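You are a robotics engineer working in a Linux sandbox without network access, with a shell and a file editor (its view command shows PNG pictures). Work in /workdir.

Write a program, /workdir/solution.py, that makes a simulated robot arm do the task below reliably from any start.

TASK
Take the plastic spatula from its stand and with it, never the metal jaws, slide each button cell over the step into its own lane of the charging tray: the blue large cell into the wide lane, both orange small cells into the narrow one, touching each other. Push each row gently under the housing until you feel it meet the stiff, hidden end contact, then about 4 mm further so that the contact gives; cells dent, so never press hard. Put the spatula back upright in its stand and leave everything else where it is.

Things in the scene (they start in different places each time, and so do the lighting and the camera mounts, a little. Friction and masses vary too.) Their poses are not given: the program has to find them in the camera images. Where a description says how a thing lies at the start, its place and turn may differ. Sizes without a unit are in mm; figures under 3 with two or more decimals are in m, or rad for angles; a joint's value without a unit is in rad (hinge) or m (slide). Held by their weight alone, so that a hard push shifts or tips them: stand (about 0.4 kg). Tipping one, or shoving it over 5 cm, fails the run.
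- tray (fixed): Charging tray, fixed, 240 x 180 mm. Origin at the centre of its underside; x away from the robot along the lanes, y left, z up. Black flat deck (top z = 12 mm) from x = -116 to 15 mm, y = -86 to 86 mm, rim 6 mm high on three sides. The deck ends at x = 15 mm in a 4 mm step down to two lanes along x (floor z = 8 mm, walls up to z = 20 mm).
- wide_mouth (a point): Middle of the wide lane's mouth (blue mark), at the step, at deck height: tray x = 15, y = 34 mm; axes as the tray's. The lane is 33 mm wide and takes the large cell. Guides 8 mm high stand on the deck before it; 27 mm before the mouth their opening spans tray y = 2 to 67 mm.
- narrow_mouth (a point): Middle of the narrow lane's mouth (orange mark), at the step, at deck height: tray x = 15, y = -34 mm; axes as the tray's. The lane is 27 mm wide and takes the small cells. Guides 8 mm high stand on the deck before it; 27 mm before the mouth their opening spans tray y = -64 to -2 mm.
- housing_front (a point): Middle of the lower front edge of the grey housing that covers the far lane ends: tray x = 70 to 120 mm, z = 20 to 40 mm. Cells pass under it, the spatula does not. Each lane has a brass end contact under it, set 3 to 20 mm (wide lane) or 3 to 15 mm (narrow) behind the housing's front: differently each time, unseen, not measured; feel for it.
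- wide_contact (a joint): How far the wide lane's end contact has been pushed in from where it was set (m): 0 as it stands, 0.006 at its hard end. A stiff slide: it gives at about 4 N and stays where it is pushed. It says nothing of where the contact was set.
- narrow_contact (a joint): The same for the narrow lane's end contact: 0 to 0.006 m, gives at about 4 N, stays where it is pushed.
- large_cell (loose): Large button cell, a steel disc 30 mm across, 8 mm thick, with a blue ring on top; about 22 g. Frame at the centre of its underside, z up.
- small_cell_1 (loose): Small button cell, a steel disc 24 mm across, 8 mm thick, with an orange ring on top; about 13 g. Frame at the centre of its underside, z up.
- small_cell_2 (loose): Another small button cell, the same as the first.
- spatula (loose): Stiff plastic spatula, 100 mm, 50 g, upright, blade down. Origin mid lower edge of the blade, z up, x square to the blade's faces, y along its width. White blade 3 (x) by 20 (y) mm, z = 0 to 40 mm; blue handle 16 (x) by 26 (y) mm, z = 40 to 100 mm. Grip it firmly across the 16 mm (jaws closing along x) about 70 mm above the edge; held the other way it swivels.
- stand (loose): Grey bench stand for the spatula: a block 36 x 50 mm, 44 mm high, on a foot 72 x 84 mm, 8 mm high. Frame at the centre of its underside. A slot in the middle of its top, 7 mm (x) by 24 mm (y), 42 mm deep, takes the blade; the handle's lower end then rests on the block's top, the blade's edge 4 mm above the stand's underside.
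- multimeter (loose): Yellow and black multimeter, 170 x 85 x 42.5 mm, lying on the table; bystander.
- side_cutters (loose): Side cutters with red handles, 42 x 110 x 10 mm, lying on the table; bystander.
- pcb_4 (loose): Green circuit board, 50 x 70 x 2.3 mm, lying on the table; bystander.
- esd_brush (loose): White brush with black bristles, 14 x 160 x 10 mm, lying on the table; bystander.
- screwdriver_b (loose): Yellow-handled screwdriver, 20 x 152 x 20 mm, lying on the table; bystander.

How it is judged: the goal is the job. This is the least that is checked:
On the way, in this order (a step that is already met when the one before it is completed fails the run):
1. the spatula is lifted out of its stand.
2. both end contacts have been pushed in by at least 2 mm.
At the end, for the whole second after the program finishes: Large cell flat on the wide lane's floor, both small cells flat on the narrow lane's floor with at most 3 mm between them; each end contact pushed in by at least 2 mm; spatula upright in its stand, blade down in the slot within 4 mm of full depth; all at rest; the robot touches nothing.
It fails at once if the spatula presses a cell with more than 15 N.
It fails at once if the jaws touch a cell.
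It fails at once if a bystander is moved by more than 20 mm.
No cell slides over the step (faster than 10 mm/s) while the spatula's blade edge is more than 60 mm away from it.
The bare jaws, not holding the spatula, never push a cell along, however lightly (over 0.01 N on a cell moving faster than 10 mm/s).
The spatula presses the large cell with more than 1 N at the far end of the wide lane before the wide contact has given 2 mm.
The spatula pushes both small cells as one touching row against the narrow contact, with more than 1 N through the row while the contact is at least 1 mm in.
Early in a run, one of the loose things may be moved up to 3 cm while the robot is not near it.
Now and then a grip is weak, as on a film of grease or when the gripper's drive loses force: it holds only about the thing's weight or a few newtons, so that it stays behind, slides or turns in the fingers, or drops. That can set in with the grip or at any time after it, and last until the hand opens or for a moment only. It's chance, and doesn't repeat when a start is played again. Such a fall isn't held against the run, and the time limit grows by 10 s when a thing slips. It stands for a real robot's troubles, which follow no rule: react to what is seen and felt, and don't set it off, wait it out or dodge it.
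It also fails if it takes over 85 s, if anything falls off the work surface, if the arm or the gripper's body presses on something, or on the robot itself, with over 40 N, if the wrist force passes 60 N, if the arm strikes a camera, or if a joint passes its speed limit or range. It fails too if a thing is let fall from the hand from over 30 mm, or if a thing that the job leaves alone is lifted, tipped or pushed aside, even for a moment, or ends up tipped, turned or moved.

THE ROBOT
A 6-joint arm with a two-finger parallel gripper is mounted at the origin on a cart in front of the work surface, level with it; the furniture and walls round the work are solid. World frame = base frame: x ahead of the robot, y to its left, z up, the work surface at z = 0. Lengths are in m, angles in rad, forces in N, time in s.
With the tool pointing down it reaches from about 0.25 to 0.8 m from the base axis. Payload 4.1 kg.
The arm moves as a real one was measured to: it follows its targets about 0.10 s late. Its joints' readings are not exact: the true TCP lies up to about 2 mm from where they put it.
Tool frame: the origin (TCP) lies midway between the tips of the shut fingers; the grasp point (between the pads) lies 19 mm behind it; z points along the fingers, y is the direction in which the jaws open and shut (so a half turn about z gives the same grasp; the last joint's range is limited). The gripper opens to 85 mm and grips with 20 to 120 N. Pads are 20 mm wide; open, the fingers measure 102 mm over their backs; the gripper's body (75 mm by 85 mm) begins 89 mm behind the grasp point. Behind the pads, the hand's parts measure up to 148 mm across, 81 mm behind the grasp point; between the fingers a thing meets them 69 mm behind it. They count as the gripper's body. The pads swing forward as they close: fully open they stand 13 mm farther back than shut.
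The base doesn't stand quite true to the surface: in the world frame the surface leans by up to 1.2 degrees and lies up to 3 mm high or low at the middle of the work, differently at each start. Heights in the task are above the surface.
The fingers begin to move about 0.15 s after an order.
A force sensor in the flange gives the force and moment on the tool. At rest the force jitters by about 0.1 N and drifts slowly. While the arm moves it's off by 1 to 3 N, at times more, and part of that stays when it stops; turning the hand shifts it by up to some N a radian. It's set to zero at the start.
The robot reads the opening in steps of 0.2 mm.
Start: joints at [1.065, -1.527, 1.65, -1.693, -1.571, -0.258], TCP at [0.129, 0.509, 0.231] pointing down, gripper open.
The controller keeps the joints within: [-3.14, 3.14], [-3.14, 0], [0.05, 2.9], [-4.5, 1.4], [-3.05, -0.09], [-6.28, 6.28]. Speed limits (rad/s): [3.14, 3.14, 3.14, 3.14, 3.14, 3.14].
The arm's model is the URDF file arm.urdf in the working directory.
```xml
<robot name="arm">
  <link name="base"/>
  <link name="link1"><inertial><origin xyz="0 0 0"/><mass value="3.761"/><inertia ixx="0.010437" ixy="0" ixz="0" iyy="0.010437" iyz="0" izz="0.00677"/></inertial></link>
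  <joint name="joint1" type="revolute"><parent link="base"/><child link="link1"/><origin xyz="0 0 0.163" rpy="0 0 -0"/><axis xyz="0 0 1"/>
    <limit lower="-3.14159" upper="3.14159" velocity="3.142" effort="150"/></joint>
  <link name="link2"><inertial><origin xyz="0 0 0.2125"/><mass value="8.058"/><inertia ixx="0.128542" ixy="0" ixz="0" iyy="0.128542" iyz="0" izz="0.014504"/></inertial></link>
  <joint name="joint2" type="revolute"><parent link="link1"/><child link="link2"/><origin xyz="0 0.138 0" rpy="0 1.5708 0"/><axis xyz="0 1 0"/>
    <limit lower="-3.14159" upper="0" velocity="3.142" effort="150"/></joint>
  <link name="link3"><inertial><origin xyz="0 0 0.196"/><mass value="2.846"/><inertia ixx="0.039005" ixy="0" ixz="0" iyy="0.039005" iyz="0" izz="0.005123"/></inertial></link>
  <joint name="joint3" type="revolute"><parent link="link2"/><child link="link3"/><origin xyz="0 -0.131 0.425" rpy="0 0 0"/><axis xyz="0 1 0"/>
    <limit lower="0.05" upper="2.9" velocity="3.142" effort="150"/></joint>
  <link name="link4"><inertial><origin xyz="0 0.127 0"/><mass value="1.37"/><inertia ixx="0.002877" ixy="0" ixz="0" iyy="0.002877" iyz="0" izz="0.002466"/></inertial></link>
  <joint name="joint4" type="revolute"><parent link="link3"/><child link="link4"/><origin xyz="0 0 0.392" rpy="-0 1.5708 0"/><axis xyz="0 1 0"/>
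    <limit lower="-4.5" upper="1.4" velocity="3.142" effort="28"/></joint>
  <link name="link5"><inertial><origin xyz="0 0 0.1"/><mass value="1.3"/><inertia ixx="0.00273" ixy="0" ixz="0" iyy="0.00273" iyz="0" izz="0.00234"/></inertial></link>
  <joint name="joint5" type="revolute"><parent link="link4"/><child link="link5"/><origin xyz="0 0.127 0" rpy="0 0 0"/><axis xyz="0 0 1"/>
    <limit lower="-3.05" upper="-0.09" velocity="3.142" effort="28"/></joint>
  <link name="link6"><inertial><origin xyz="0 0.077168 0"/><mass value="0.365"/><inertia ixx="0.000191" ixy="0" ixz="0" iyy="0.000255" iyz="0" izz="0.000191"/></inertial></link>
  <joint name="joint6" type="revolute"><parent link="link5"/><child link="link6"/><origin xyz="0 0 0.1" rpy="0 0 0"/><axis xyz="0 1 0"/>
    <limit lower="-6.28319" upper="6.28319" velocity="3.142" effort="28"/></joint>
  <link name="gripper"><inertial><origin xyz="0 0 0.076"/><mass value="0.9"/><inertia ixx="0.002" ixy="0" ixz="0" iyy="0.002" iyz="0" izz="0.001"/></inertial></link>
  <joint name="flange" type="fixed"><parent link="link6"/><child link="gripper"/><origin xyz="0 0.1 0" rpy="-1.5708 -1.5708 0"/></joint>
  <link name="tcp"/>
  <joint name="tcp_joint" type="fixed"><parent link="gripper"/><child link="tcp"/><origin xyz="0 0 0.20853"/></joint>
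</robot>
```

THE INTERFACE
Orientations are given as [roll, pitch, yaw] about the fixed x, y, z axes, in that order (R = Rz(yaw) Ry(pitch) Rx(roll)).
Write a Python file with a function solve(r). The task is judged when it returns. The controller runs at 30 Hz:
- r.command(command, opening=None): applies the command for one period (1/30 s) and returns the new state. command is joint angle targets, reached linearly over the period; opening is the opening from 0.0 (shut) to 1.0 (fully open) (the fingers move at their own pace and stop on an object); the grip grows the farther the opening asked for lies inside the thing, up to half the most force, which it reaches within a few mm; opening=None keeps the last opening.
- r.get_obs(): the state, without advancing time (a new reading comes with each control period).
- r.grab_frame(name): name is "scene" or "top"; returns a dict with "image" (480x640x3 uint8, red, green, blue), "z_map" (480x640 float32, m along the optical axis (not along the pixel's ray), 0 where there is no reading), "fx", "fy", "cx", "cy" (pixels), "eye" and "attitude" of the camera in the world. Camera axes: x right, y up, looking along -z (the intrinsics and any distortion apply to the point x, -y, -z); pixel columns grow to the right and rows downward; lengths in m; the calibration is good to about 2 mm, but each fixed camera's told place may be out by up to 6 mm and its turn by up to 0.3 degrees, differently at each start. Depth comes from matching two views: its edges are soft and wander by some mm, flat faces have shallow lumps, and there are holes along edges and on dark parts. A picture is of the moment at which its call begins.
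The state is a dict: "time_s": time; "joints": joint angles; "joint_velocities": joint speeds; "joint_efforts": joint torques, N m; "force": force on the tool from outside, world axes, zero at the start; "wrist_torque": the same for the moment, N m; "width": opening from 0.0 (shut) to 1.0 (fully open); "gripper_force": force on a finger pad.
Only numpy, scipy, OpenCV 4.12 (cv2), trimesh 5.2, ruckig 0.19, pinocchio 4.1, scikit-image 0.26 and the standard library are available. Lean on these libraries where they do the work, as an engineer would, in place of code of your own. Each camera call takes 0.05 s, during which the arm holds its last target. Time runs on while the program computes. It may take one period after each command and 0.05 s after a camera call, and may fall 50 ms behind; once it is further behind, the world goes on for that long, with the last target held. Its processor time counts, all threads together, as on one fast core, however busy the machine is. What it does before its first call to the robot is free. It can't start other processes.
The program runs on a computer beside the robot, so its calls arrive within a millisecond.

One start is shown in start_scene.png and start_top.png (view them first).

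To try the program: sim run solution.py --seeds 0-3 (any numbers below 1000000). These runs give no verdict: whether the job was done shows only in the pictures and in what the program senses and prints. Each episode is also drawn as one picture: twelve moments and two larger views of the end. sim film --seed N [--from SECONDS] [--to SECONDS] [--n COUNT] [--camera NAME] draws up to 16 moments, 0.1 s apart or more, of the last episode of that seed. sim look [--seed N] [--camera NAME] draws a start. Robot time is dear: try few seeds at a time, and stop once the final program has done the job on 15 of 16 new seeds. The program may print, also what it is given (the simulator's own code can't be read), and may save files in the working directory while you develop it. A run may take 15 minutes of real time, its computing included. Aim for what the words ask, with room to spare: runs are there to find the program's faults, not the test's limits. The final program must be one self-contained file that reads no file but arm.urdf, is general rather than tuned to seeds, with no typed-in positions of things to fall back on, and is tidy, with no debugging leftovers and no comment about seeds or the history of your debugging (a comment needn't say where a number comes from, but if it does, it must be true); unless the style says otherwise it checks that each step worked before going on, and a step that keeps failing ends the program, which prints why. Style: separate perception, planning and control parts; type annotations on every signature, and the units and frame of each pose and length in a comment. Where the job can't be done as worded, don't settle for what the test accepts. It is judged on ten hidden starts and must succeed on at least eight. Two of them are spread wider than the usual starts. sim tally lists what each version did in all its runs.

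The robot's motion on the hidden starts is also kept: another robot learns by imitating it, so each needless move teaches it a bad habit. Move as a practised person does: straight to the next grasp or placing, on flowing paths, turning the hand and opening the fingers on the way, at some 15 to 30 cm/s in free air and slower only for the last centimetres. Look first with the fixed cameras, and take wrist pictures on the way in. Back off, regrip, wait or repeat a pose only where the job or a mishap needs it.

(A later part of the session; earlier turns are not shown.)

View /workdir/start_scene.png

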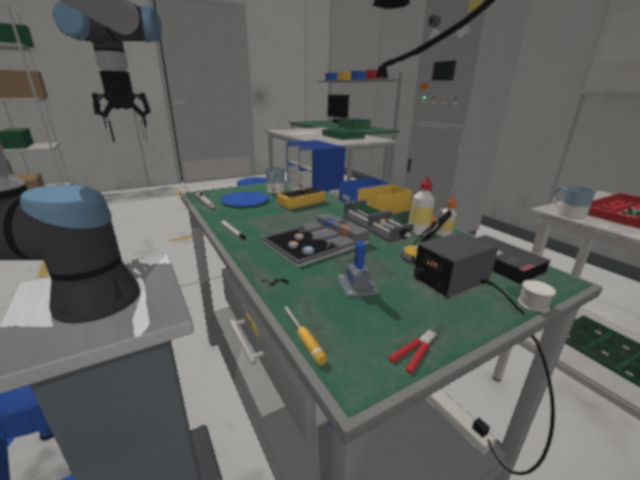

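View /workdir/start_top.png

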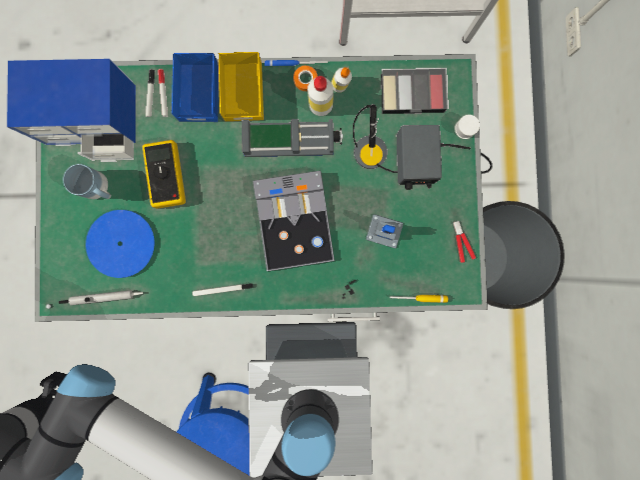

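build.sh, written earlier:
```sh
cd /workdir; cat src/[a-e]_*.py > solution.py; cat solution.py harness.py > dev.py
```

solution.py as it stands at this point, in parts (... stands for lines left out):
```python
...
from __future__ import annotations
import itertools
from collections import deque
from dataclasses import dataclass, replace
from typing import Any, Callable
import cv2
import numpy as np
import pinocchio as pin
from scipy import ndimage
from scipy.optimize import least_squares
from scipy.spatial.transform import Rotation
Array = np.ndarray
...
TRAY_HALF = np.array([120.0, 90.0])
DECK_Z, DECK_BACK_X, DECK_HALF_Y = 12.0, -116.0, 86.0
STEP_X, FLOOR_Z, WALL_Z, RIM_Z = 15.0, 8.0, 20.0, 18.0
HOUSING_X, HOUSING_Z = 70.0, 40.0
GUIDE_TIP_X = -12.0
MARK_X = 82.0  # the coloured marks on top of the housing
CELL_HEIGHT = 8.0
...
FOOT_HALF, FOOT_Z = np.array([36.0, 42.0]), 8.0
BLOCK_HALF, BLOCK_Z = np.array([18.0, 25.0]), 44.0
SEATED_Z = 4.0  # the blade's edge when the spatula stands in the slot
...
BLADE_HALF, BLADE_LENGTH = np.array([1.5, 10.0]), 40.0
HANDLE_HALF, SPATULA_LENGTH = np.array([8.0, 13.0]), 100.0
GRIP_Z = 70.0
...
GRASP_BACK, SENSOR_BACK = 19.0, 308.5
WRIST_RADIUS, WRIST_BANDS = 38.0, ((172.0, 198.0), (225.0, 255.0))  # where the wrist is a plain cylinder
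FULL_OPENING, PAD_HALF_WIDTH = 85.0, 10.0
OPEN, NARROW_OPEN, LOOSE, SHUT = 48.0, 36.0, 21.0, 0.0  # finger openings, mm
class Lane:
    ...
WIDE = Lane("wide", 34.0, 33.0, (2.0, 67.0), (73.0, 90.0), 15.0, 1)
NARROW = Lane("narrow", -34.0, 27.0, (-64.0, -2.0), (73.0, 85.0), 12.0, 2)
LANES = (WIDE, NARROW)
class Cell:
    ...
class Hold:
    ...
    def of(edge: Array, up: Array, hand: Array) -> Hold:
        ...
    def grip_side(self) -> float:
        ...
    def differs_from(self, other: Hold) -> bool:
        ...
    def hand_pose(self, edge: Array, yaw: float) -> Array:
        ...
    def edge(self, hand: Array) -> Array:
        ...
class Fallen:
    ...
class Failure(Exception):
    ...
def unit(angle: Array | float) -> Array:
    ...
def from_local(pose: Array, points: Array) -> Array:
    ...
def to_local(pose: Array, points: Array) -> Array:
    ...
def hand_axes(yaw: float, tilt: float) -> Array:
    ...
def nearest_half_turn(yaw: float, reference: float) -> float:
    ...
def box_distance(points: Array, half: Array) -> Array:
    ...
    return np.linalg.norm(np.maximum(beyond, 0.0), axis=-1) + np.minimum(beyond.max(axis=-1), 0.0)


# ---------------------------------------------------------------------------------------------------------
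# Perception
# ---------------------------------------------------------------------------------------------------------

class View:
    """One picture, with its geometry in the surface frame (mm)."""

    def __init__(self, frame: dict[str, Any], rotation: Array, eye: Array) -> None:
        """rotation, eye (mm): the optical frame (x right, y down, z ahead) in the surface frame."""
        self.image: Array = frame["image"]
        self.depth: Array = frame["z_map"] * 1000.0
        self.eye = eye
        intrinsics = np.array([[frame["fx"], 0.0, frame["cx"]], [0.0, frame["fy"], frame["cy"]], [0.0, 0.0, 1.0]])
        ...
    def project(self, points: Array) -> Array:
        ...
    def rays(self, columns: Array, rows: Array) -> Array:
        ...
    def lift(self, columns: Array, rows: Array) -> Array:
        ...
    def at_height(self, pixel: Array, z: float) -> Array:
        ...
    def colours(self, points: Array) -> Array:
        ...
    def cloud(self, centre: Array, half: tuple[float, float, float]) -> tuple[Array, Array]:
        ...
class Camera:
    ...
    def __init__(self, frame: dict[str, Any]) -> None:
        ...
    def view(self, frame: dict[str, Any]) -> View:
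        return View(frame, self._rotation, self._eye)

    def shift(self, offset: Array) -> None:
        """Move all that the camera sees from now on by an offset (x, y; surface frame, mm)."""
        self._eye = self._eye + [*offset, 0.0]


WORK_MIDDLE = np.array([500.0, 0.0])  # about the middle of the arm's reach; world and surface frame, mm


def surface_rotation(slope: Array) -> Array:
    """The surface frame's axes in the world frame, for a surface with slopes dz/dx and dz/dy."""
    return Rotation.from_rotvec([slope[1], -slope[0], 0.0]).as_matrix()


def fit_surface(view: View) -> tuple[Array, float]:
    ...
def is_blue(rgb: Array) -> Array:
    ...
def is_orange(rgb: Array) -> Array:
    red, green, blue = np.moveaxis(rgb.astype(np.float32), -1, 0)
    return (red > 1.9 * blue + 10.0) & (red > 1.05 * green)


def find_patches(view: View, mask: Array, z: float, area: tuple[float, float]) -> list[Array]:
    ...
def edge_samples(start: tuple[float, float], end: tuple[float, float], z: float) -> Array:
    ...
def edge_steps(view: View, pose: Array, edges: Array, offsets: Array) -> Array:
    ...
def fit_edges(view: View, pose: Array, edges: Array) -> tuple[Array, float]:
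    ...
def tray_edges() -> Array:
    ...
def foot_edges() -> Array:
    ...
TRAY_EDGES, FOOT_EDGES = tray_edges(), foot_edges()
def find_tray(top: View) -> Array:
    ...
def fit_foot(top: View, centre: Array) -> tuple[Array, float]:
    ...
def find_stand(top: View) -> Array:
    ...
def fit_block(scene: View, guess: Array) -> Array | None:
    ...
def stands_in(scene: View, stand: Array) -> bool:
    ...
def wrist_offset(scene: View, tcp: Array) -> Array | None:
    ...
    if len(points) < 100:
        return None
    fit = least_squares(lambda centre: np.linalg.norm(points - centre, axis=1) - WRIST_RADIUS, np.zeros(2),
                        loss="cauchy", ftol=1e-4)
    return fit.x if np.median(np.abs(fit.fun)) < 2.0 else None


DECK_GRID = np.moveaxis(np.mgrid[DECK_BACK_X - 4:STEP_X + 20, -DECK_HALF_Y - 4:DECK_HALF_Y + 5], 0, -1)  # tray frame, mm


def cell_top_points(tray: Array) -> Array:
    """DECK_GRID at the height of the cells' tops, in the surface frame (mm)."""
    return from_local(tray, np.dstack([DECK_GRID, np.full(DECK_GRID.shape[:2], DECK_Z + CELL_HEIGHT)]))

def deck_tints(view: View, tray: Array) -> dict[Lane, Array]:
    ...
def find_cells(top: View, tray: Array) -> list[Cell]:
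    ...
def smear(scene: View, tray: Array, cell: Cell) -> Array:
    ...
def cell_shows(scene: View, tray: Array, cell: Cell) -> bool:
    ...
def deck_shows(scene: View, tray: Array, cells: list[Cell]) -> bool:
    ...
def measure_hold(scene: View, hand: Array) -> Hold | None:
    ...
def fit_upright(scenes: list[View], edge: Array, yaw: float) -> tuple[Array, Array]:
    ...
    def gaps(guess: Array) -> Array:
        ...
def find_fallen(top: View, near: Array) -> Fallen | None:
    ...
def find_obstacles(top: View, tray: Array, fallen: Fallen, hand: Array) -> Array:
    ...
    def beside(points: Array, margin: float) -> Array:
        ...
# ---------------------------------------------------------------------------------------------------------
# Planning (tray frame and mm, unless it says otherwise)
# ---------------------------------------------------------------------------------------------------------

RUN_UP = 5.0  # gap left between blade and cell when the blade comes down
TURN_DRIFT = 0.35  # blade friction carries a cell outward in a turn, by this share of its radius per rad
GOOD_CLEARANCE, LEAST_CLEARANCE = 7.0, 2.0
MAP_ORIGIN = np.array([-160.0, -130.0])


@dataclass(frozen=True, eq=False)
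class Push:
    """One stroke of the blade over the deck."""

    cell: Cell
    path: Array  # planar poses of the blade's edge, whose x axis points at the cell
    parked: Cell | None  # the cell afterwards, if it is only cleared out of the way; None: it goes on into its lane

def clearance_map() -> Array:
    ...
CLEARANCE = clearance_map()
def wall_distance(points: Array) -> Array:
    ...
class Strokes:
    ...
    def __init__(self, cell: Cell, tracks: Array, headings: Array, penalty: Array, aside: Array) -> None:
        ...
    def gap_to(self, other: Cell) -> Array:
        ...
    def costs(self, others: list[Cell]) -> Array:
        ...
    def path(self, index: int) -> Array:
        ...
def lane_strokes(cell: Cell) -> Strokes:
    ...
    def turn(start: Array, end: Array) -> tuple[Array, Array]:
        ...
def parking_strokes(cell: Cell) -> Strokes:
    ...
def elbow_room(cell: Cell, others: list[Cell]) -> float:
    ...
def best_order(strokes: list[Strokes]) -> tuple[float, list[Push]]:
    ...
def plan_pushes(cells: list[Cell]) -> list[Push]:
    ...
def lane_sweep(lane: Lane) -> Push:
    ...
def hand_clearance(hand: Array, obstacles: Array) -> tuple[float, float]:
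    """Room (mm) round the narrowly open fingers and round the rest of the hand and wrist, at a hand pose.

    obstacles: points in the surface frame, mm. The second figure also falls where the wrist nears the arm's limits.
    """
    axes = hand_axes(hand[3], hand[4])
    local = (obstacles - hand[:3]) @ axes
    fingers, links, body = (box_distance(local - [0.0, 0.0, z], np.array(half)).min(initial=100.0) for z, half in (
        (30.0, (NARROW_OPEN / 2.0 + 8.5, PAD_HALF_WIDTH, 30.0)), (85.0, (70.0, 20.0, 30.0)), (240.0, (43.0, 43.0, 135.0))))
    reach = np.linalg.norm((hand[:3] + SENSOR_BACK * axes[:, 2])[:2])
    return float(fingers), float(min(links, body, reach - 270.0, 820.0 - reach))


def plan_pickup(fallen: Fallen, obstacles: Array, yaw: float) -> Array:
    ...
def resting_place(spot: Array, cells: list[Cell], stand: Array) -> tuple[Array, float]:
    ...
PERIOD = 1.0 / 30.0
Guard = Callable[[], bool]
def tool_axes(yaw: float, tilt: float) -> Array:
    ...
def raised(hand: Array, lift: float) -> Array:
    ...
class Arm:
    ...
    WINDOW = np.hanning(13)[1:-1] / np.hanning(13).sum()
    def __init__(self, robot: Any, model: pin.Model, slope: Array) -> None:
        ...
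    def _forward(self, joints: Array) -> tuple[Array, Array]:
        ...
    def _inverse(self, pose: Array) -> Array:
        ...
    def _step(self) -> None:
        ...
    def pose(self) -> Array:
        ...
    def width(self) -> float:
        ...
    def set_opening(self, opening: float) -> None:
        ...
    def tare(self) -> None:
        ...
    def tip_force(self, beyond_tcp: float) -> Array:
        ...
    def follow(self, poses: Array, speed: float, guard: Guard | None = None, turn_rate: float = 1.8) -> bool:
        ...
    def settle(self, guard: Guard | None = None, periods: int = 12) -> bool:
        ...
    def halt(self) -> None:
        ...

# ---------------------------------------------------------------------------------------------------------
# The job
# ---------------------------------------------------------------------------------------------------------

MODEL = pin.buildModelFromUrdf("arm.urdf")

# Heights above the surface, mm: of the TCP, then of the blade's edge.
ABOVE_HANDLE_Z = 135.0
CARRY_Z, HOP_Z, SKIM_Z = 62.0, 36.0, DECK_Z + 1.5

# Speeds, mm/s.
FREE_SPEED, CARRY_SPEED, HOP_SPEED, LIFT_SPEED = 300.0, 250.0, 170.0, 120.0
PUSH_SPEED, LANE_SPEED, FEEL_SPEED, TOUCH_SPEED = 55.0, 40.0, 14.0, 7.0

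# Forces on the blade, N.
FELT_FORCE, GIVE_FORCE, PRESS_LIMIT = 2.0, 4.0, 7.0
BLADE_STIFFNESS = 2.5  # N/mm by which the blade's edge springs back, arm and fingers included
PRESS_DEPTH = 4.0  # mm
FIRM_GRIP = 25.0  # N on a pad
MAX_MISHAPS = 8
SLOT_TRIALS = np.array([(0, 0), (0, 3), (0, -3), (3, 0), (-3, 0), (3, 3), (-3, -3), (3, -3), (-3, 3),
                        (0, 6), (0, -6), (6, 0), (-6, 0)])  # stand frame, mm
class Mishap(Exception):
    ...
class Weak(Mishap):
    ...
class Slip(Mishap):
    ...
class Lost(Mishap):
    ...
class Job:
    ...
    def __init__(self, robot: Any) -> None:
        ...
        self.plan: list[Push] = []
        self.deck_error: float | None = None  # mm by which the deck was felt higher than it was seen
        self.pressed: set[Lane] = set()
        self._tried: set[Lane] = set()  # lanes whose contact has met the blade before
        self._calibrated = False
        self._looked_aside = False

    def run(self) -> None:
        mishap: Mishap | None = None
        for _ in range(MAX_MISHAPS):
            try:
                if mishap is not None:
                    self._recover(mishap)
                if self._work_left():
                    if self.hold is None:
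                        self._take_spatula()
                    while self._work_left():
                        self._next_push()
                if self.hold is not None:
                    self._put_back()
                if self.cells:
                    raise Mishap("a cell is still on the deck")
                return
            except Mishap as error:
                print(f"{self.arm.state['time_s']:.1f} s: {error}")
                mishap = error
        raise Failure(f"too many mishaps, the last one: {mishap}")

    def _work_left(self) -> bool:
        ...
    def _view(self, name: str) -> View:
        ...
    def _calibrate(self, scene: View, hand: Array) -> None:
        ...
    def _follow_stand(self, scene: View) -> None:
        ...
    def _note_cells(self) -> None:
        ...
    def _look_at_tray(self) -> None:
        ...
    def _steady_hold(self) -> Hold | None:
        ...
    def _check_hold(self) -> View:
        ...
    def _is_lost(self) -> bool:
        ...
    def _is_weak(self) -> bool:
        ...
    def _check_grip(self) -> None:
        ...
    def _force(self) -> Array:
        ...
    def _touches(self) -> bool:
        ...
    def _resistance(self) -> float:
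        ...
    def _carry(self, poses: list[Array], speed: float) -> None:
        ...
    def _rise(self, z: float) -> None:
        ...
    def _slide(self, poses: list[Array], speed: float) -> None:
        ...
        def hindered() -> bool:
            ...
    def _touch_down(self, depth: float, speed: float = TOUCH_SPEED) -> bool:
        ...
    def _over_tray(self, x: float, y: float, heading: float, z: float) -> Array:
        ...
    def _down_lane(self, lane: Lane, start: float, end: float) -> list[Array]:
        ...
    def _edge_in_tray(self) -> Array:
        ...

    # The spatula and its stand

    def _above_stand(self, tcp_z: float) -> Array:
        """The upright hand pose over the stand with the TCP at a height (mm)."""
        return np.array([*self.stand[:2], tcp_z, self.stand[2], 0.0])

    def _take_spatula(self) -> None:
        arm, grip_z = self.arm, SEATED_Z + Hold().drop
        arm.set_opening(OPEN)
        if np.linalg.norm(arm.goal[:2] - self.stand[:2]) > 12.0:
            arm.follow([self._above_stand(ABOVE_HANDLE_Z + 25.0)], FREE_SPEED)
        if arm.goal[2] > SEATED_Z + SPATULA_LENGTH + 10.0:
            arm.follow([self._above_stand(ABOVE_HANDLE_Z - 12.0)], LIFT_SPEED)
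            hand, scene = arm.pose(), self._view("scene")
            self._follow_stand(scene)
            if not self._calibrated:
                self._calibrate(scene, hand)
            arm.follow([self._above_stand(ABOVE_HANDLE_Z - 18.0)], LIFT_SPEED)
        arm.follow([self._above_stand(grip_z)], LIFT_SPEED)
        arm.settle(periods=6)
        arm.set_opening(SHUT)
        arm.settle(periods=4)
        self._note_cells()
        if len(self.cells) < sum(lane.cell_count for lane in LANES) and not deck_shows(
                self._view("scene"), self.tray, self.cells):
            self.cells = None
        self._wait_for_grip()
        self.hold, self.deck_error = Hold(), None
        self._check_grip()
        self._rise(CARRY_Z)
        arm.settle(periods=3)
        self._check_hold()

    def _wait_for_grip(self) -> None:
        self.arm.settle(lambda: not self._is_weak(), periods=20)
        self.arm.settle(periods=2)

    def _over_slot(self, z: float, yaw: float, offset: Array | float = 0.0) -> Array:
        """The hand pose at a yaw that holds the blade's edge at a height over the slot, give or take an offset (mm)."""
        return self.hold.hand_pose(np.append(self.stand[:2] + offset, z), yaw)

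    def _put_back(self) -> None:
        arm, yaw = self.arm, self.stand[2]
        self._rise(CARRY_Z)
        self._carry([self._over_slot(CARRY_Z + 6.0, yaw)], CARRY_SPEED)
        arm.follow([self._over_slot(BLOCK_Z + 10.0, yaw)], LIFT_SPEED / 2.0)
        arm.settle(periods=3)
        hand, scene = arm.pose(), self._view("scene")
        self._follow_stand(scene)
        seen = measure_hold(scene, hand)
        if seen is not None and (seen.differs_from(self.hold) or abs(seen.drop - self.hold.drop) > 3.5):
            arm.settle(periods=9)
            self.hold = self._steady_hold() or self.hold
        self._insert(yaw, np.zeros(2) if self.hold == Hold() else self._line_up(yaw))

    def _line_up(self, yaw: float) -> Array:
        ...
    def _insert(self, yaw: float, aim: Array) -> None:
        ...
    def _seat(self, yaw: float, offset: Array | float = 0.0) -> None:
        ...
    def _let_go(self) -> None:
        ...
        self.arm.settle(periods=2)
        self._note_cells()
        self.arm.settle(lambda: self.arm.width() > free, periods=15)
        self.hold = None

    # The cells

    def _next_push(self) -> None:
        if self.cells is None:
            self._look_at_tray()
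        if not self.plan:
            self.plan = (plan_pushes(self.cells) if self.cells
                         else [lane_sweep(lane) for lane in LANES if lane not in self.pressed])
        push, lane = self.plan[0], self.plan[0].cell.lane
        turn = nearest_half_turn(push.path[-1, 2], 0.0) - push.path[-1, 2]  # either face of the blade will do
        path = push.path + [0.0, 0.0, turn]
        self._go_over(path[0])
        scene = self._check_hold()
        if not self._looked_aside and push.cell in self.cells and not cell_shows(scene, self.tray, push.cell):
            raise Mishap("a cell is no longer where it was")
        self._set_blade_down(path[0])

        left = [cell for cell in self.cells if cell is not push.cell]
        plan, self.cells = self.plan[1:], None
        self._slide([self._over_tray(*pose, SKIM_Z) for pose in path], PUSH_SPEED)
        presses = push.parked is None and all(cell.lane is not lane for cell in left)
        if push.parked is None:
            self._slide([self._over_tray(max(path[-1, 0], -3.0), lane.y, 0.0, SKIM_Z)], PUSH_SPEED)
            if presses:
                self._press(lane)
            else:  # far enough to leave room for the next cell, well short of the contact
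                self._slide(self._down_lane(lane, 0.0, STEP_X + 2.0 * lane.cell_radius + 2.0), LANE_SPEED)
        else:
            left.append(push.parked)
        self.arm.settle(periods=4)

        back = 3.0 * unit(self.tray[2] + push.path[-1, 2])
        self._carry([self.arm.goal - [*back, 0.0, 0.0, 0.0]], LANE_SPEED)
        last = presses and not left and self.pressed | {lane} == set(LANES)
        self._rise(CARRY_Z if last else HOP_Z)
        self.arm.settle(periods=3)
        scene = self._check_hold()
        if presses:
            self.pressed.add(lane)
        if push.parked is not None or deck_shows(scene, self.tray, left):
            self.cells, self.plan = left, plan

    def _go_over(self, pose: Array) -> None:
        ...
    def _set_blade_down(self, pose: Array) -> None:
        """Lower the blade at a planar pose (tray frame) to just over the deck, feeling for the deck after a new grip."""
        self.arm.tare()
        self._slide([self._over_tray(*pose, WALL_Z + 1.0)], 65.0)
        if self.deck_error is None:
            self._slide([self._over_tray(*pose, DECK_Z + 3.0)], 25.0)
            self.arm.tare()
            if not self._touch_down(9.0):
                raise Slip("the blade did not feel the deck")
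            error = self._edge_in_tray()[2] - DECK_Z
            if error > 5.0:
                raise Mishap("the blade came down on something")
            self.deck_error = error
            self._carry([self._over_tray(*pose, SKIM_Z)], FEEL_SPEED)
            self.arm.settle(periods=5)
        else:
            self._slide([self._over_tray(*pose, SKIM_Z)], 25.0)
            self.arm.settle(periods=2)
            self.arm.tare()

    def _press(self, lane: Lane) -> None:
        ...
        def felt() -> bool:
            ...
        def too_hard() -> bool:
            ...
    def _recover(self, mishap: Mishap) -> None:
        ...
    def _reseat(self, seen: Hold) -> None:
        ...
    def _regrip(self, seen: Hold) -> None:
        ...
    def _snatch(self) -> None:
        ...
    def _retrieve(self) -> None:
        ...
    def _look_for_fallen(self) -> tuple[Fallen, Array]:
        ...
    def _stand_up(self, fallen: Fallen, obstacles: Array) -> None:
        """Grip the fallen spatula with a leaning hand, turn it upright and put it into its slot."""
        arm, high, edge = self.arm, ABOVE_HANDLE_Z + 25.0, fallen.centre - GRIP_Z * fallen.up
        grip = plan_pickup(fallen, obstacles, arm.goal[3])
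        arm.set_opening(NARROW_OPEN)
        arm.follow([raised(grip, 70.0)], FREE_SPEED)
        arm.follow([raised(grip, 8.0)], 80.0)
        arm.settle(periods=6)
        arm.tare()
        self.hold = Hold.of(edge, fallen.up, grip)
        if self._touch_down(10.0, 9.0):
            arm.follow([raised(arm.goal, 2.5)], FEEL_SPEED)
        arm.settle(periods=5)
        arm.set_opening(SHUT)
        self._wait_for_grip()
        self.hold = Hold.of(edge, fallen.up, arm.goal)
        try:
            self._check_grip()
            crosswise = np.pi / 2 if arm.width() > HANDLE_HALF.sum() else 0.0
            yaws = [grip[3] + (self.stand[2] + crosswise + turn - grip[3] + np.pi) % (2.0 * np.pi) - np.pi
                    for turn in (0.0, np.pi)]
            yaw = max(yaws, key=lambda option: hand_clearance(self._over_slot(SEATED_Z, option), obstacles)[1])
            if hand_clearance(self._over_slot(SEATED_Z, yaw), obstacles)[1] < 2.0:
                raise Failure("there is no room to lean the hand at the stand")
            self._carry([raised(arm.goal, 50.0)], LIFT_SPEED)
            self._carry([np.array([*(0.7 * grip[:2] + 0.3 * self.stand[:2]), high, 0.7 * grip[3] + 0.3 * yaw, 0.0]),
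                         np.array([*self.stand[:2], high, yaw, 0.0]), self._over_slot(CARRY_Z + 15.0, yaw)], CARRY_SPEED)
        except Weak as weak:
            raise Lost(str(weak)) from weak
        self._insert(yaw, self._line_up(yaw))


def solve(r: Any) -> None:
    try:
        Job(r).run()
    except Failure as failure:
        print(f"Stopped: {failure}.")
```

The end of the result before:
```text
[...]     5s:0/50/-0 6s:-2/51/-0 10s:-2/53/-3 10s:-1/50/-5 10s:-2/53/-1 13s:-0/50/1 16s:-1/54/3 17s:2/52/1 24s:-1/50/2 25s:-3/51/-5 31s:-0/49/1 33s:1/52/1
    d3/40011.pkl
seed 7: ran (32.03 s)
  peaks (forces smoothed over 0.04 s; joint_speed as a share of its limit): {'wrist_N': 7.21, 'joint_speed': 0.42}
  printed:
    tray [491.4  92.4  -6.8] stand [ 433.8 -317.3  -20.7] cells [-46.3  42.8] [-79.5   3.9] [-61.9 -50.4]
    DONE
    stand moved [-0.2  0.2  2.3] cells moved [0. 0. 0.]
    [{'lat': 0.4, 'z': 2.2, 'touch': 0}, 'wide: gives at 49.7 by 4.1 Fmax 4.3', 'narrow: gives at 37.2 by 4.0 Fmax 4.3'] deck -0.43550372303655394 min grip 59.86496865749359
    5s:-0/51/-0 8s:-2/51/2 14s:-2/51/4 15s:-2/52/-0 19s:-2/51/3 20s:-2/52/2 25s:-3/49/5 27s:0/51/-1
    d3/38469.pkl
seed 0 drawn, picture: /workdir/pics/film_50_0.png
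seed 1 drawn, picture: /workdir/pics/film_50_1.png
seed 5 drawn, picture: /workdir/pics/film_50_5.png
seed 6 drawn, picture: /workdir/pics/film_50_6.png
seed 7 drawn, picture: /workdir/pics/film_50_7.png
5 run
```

```bash
cd /workdir; python - <<'E'
def rep(a,b):
    global s
    assert s.count(a)==1,(s.count(a),a); s=s.replace(a,b)
p='src/b_perc.py';s=open(p).read()
rep("(red > 1.05 * green)","(red > 0.9 * green)")
rep("DECK_GRID = np.moveaxis(np.mgrid[DECK_BACK_X - 4:STEP_X + 20, -DECK_HALF_Y - 4:DECK_HALF_Y + 5], 0, -1)  # tray frame, mm","# Points 1 mm apart over the deck and the lanes' mouths; tray frame, mm.\nDECK_GRID = np.moveaxis(np.mgrid[DECK_BACK_X - 4:STEP_X + 20, -DECK_HALF_Y - 4:DECK_HALF_Y + 5], 0, -1)")
w="WORK_MIDDLE = np.array([500.0, 0.0])  # about the middle of the arm's reach; world and surface frame, mm\n"
rep(w+"\n\n","")
rep("class View:",w+"\n\nclass View:")
open(p,'w').write(s)
p='src/c_plan.py';s=open(p).read()
rep('''    fingers, links, body = (box_distance(local - [0.0, 0.0, z], np.array(half)).min(initial=100.0) for z, half in (
        (30.0, (NARROW_OPEN / 2.0 + 8.5, PAD_HALF_WIDTH, 30.0)), (85.0, (70.0, 20.0, 30.0)), (240.0, (43.0, 43.0, 135.0))))
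''','''    fingers, links, body = (box_distance(local - [0.0, 0.0, z], np.array(half)).min(initial=100.0)
                            for z, half in HAND_BOXES)
''')
rep("MAP_ORIGIN = np.array([-160.0, -130.0])\n",'''MAP_ORIGIN = np.array([-160.0, -130.0])
# Boxes round the fingers, their links, and the body and wrist: middle z and half sizes in the hand frame, mm.
HAND_BOXES = ((30.0, (NARROW_OPEN / 2.0 + 8.5, PAD_HALF_WIDTH, 30.0)), (85.0, (70.0, 20.0, 30.0)),
              (240.0, (43.0, 43.0, 135.0)))
''')
open(p,'w').write(s)
p='src/e_job.py';s=open(p).read()
rep("just over the deck, feeling for the deck after a new grip.","just over the deck; after a new grip, by touch.")
rep('''            self._carry([np.array([*(0.7 * grip[:2] + 0.3 * self.stand[:2]), high, 0.7 * grip[3] + 0.3 * yaw, 0.0]),
                         np.array([*self.stand[:2], high, yaw, 0.0]), self._over_slot(CARRY_Z + 15.0, yaw)], CARRY_SPEED)''','''            self._carry([np.array([*(0.7 * grip[:2] + 0.3 * self.stand[:2]), high, 0.7 * grip[3] + 0.3 * yaw, 0.0]),
                         np.array([*self.stand[:2], high, yaw, 0.0]),
                         self._over_slot(CARRY_Z + 15.0, yaw)], CARRY_SPEED)''')
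rep('''        Job(r).run()
''','''        Job(r).run()
        print("Done: both contacts pressed, the deck empty and the spatula in its stand.")
''')
rep('''    def run(self) -> None:
''','''    def run(self) -> None:
        """Do whatever is left of the job, starting over from the present state after each mishap."""
''')
rep('''    def _take_spatula(self) -> None:
''','''    def _take_spatula(self) -> None:
        """Grip the handle and draw the blade out; the cells are found while the fingers close."""
''')
rep('''    def _put_back(self) -> None:
''','''    def _put_back(self) -> None:
        """Carry the spatula to its stand, check both on the way in, and seat it."""
''')
rep('''    def _next_push(self) -> None:
''','''    def _next_push(self) -> None:
        """Make the next stroke of the plan, lift the blade, and check the hold and the deck."""
''')
rep("# Heights above the surface, mm: of the TCP, then of the blade's edge.\nABOVE_HANDLE_Z = 135.0\nCARRY_Z, HOP_Z, SKIM_Z = 62.0, 36.0, DECK_Z + 1.5\n","# Heights in the surface frame, mm.\nABOVE_HANDLE_Z = 135.0  # of the TCP\nCARRY_Z, HOP_Z, SKIM_Z = 62.0, 36.0, DECK_Z + 1.5  # of the blade's edge\n")
open(p,'w').write(s)
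E
sh build.sh; awk 'length>120{print FNR}' solution.py; wc -l solution.py; python - <<'E'
import ast,re
src=open('/workdir/solution.py').read();t=ast.parse(src)
for n in ast.walk(t):
    if isinstance(n,ast.FunctionDef):
        if n.returns is None or any(a.annotation is None and a.arg!='self' for a in n.args.args): print('unannotated',n.name)
names={n.name for n in ast.walk(t) if isinstance(n,(ast.FunctionDef,ast.ClassDef))}|set(re.findall(r'\b[A-Z_]{3,}\b',src))
print([n for n in names if len(re.findall(r'\b'+n+r'\b',src))<2])
E
sed -n 1,175p solution.py; sed -n '/^# Control/,/^# The job/p' solution.py
```

```bash
cd /workdir; sim run solution.py --seeds 2000-2007
```

```text
1498 solution.py
['CC_STAT_AREA', 'INTER_LINEAR', 'LOCAL_WORLD_ALIGNED', 'MORPH_CLOSE', 'MORPH_ELLIPSE', 'DIST_WELSCH', 'MORPH_OPEN']
"""Slide three button cells into a charging tray with a spatula, and put the spatula back.

Lengths are in mm, angles in rad, forces in N and times in s, except at the robot's own interface (m).
Frames:
  world    the robot's base frame.
  surface  z = 0 on the work surface, x and y along the world's. Each camera has its own copy, which the
           program shifts until the camera and the arm agree.
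  tray, stand, spatula   as in the task.
A planar pose is (x mm, y mm, yaw rad). A hand pose is (TCP x, y, z mm, yaw rad, tilt rad) in the surface frame.
"""
from __future__ import annotations

import itertools
from collections import deque
from dataclasses import dataclass, replace
from typing import Any, Callable

import cv2
import numpy as np
import pinocchio as pin
from scipy import ndimage
from scipy.optimize import least_squares
from scipy.spatial.transform import Rotation

Array = np.ndarray
cv2.setNumThreads(1)

# ---------------------------------------------------------------------------------------------------------
# Shapes of the things
# ---------------------------------------------------------------------------------------------------------

# Tray frame, mm.
TRAY_HALF = np.array([120.0, 90.0])
DECK_Z, DECK_BACK_X, DECK_HALF_Y = 12.0, -116.0, 86.0
STEP_X, FLOOR_Z, WALL_Z, RIM_Z = 15.0, 8.0, 20.0, 18.0
HOUSING_X, HOUSING_Z = 70.0, 40.0
GUIDE_TIP_X = -12.0
MARK_X = 82.0  # the coloured marks on top of the housing
CELL_HEIGHT = 8.0

# Stand frame, mm.
FOOT_HALF, FOOT_Z = np.array([36.0, 42.0]), 8.0
BLOCK_HALF, BLOCK_Z = np.array([18.0, 25.0]), 44.0
SEATED_Z = 4.0  # the blade's edge when the spatula stands in the slot

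# Spatula frame, mm.
BLADE_HALF, BLADE_LENGTH = np.array([1.5, 10.0]), 40.0
HANDLE_HALF, SPATULA_LENGTH = np.array([8.0, 13.0]), 100.0
GRIP_Z = 70.0

# Tool frame, mm, measured back from the TCP.
GRASP_BACK, SENSOR_BACK = 19.0, 308.5
WRIST_RADIUS, WRIST_BANDS = 38.0, ((172.0, 198.0), (225.0, 255.0))  # where the wrist is a plain cylinder
FULL_OPENING, PAD_HALF_WIDTH = 85.0, 10.0
OPEN, NARROW_OPEN, LOOSE, SHUT = 48.0, 36.0, 21.0, 0.0  # finger openings, mm


@dataclass(frozen=True)
class Lane:
    """A lane and the cells that belong in it. Tray frame, mm."""

    name: str
    y: float
    width: float
    guide_y: tuple[float, float]  # opening between the guides' tips
    contact_x: tuple[float, float]  # span in which the end contact may have been set
    cell_radius: float
    cell_count: int


WIDE = Lane("wide", 34.0, 33.0, (2.0, 67.0), (73.0, 90.0), 15.0, 1)
NARROW = Lane("narrow", -34.0, 27.0, (-64.0, -2.0), (73.0, 85.0), 12.0, 2)
LANES = (WIDE, NARROW)


@dataclass(frozen=True, eq=False)
class Cell:
    lane: Lane  # the lane it belongs in
    xy: Array  # centre; tray frame, mm


@dataclass(frozen=True)
class Hold:
    """How the spatula sits in the hand. Hand frame: origin at the TCP, x through the jaws, z up the fingers."""

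    side: float = 0.0  # y of the blade's edge, mm
    drop: float = GRIP_Z - GRASP_BACK  # -z of the blade's edge, mm
    swivel: float = 0.0  # turn about x, rad

    @staticmethod
    def of(edge: Array, up: Array, hand: Array) -> Hold:
        """The hold at a hand pose of a spatula with its edge at a point (mm) and its z along up (surface frame)."""
        axes = hand_axes(hand[3], hand[4])
        edge, up = (edge - hand[:3]) @ axes, up @ axes
        return Hold(edge[1], -edge[2], np.arctan2(-up[1], up[2]))

    def grip_side(self) -> float:
        """y of the spatula's middle line where the pads hold it, mm."""
        return self.side - (self.drop + GRASP_BACK) * np.tan(self.swivel)

    def differs_from(self, other: Hold) -> bool:
        """Whether two holds are farther apart than the camera's error."""
        return (abs(self.drop - other.drop) > 6.5 or abs(self.swivel - other.swivel) > 0.19
                or abs(self.grip_side() - other.grip_side()) > 5.0)

    def hand_pose(self, edge: Array, yaw: float) -> Array:
        """The hand pose that holds the spatula upright at a yaw, its edge at a point (surface frame, mm)."""
        return np.array([*(edge - hand_axes(yaw, -self.swivel) @ [0.0, self.side, -self.drop]), yaw, -self.swivel])

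    def edge(self, hand: Array) -> Array:
        """Where the blade's edge is (surface frame, mm) at a hand pose."""
        return hand[:3] + hand_axes(hand[3], hand[4]) @ [0.0, self.side, -self.drop]


@dataclass(frozen=True)
class Fallen:
    """The spatula lying down. Surface frame, mm."""

    centre: Array  # of the handle
    up: Array  # the spatula's z axis
    half_height: float  # of the handle as it lies


class Failure(Exception):
    """The job cannot go on."""


def unit(angle: Array | float) -> Array:
    """Planar unit vectors at the given angles (rad)."""
    return np.stack([np.cos(angle), np.sin(angle)], axis=-1)


def from_local(pose: Array, points: Array) -> Array:
    """Points (..., 2 or 3; mm) given in the frame at a planar pose, in the frame that the pose is given in."""
    out = np.array(points, dtype=float)
    out[..., :2] = pose[:2] + out[..., :1] * unit(pose[2]) + out[..., 1:2] * unit(pose[2] + np.pi / 2)
    return out


def to_local(pose: Array, points: Array) -> Array:
    """The inverse of from_local (mm)."""
    out = np.array(points, dtype=float)
    offset = out[..., :2] - pose[:2]
    out[..., 0], out[..., 1] = offset @ unit(pose[2]), offset @ unit(pose[2] + np.pi / 2)
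    return out


def hand_axes(yaw: float, tilt: float) -> Array:
    """Axes of the hand frame in the surface frame: jaws closing along the yaw, tilted about that line (rad)."""
    return Rotation.from_euler("xz", [tilt, yaw]).as_matrix()


def nearest_half_turn(yaw: float, reference: float) -> float:
    """The yaw (rad), give or take half turns, that lies nearest the reference."""
    return reference + (yaw - reference + np.pi / 2) % np.pi - np.pi / 2


def box_distance(points: Array, half: Array) -> Array:
    """Signed distance (mm) of points, given in a box's own frame, from the box with these half sizes."""
    beyond = np.abs(points) - half
    return np.linalg.norm(np.maximum(beyond, 0.0), axis=-1) + np.minimum(beyond.max(axis=-1), 0.0)


# ---------------------------------------------------------------------------------------------------------
# Perception
# ---------------------------------------------------------------------------------------------------------

WORK_MIDDLE = np.array([500.0, 0.0])  # about the middle of the arm's reach; world and surface frame, mm


class View:
    """One picture, with its geometry in the surface frame (mm)."""

    def __init__(self, frame: dict[str, Any], rotation: Array, eye: Array) -> None:
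        """rotation, eye (mm): the optical frame (x right, y down, z ahead) in the surface frame."""
# Control
# ---------------------------------------------------------------------------------------------------------

PERIOD = 1.0 / 30.0
Guard = Callable[[], bool]


def tool_axes(yaw: float, tilt: float) -> Array:
    """The robot's own tool axes in the surface frame, for a hand pose's yaw and tilt (rad)."""
    return hand_axes(yaw, tilt)[:, [1, 0, 2]] * [1.0, 1.0, -1.0]


def raised(hand: Array, lift: float) -> Array:
    """A hand pose moved straight up (mm)."""
    return hand + [0.0, 0.0, lift, 0.0, 0.0]


class Arm:
    """Streams hand poses (TCP x, y, z in the surface frame, mm; yaw, tilt, rad) to the robot.

    Straight moves pass through a smoothing window, so that one flows into the next until settle() is called.
    """

    WINDOW = np.hanning(13)[1:-1] / np.hanning(13).sum()

    def __init__(self, robot: Any, model: pin.Model, slope: Array) -> None:
        self._robot, self._model, self._data = robot, model, model.createData()
        self._tcp = model.getFrameId("tcp")
        self._axes = surface_rotation(slope)
        self._middle = np.array([*WORK_MIDDLE, 0.0])
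        self.state: dict[str, Any] = robot.get_obs()
        self._joints = np.array(self.state["joints"])
        self._opening = FULL_OPENING
        self._loads: deque[Array] = deque(maxlen=5)  # force (N) and moment (N mm) in the surface frame
        self._zero = np.zeros(6)
        # The hand starts square to the base; this turn to the surface's axes fades out during the first move.
        position, rotation = self._forward(self._joints)
        self.goal = np.array([*position, np.arctan2(rotation[1, 1], rotation[0, 1]), 0.0])
        self._lean = pin.log3(rotation @ tool_axes(self.goal[3], 0.0).T)
        self._queue = deque([self.goal] * len(self.WINDOW), maxlen=len(self.WINDOW))

    def _forward(self, joints: Array) -> tuple[Array, Array]:
        """TCP position (mm) and tool axes in the surface frame."""
        pin.framesForwardKinematics(self._model, self._data, joints)
        placement = self._data.oMf[self._tcp]
        return (self._axes.T @ (placement.translation * 1000.0 - self._middle) + self._middle,
                self._axes.T @ placement.rotation)

    def _inverse(self, pose: Array) -> Array:
        """Joint angles for a hand pose, next to the last ones commanded."""
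        joints = self._joints.copy()
        wanted = pin.exp3(self._lean) @ tool_axes(pose[3], pose[4])
        for _ in range(3):
            position, rotation = self._forward(joints)
            error = np.concatenate([self._axes @ (pose[:3] - position) / 1000.0,
                                    self._axes @ pin.log3(wanted @ rotation.T)])
            jacobian = pin.computeFrameJacobian(self._model, self._data, joints, self._tcp, pin.LOCAL_WORLD_ALIGNED)
            joints += np.linalg.solve(jacobian.T @ jacobian + 1e-6 * np.eye(6), jacobian.T @ error)
        if (np.abs(error).max() > 1e-3 or np.any(joints < self._model.lowerPositionLimit)
                or np.any(joints > self._model.upperPositionLimit)):
            raise Failure("a pose is out of the arm's reach")
        return joints

    def _step(self) -> None:
        self._queue.append(self.goal)
        self._lean = self._lean * 0.9
        joints = self._inverse(self.WINDOW @ np.array(self._queue))
        periods = int(np.max(np.abs(joints - self._joints) / (0.85 * self._model.velocityLimit * PERIOD))) + 1
        for target in np.linspace(self._joints, joints, periods + 1)[1:]:
            self.state = self._robot.command(target, self._opening / FULL_OPENING)
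        self._joints = joints
        self._loads.append(np.concatenate([self._axes.T @ self.state["force"],
                                           self._axes.T @ self.state["wrist_torque"] * 1000.0]))

    def pose(self) -> Array:
        """The hand pose that the joints read."""
        position, rotation = self._forward(np.asarray(self.state["joints"]))
        yaw = nearest_half_turn(np.arctan2(rotation[1, 1], rotation[0, 1]), self._queue[0][3])
        return np.array([*position, yaw, np.arcsin(rotation[:2, 2] @ unit(yaw + np.pi / 2))])

    def width(self) -> float:
        """The gap between the pads, mm."""
        return self.state["width"] * FULL_OPENING

    def set_opening(self, opening: float) -> None:
        """Order an opening (mm); the fingers move during the moves that follow."""
        self._opening = opening

    def tare(self) -> None:
        self._zero = np.mean(self._loads, axis=0)

    def tip_force(self, beyond_tcp: float) -> Array:
        """Force (surface frame, N) since tare() on a point some mm below the upright hand's TCP.

        Its level part is taken from the moment, which is much less noisy than the force reading.
        """
        load = self._loads[-1] - self._zero
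        lever = SENSOR_BACK + beyond_tcp
        return np.array([-load[4] / lever, load[3] / lever, load[2]])

    def follow(self, poses: Array, speed: float, guard: Guard | None = None, turn_rate: float = 1.8) -> bool:
        """Go through hand poses at a speed (mm/s) and turn rate (rad/s). False if the guard ended the move."""
        poses = np.vstack([self.goal, poses])
        steps = np.diff(poses, axis=0)
        times = np.append(0.0, np.cumsum(np.max([np.linalg.norm(steps[:, :3], axis=1) / speed,
                                                 np.abs(steps[:, 3]) / turn_rate,
                                                 np.abs(steps[:, 4]) / (turn_rate / 2.0)], axis=0) + 1e-9))
        for time in np.linspace(0.0, times[-1], int(np.ceil(times[-1] / PERIOD)) + 1)[1:]:
            self.goal = np.array([np.interp(time, times, column) for column in poses.T])
            self._step()
            if guard is not None and guard():
                return False
        return True

    def settle(self, guard: Guard | None = None, periods: int = 12) -> bool:
        """Let the arm come to rest at its goal. False if the guard ended the wait."""
        for _ in range(periods):
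            self._step()
            if guard is not None and guard():
                return False
        return True

    def halt(self) -> None:
        """Drop what is left of the move and stay where the arm is."""
        self.goal = self.pose()
        self._queue.extend([self.goal] * len(self.WINDOW))
        self._step()


# ---------------------------------------------------------------------------------------------------------
# The job
```

```text
seed 2000: ran (32.63 s)
  peaks (forces smoothed over 0.04 s; joint_speed as a share of its limit): {'wrist_N': 6.89, 'joint_speed': 0.43}
  printed:
    Done: both contacts pressed, the deck empty and the spatula in its stand.
seed 2001: ran (17.18 s)
  peaks (forces smoothed over 0.04 s; joint_speed as a share of its limit): {'wrist_N': 34.53, 'joint_speed': 0.33}
  printed:
    4.6 s: the grip has gone weak
    6.8 s: the spatula has moved in the fingers
    10.1 s: the spatula has left the fingers
    Stopped: the fallen spatula was not found.
seed 2002: ran (32.63 s)
  peaks (forces smoothed over 0.04 s; joint_speed as a share of its limit): {'wrist_N': 7.76, 'joint_speed': 0.47}
  printed:
    Done: both contacts pressed, the deck empty and the spatula in its stand.
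seed 2003: ran (31.93 s)
  peaks (forces smoothed over 0.04 s; joint_speed as a share of its limit): {'wrist_N': 7.13, 'joint_speed': 0.57}
  printed:
    Done: both contacts pressed, the deck empty and the spatula in its stand.
seed 2004: ran (29.6 s)
  peaks (forces smoothed over 0.04 s; joint_speed as a share of its limit): {'wrist_N': 8.29, 'joint_speed': 0.41}
  printed:
    Done: both contacts pressed, the deck empty and the spatula in its stand.
seed 2005: ran (30.83 s)
  peaks (forces smoothed over 0.04 s; joint_speed as a share of its limit): {'wrist_N': 7.8, 'joint_speed': 0.43}
  printed:
    Done: both contacts pressed, the deck empty and the spatula in its stand.
seed 2006: ran (30.67 s)
  peaks (forces smoothed over 0.04 s; joint_speed as a share of its limit): {'wrist_N': 7.48, 'joint_speed': 0.42}
  printed:
    Done: both contacts pressed, the deck empty and the spatula in its stand.
seed 2007: ran (31.67 s)
  peaks (forces smoothed over 0.04 s; joint_speed as a share of its limit): {'wrist_N': 8.68, 'joint_speed': 0.61}
  printed:
    Done: both contacts pressed, the deck empty and the spatula in its stand.
seed 2000 drawn, picture: /workdir/pics/film_58_2000.png
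seed 2001 drawn, picture: /workdir/pics/film_58_2001.png
seed 2002 drawn, picture: /workdir/pics/film_58_2002.png
seed 2003 drawn, picture: /workdir/pics/film_58_2003.png
seed 2004 drawn, picture: /workdir/pics/film_58_2004.png
seed 2005 drawn, picture: /workdir/pics/film_58_2005.png
seed 2006 drawn, picture: /workdir/pics/film_58_2006.png
seed 2007 drawn, picture: /workdir/pics/film_58_2007.png
8 run
```

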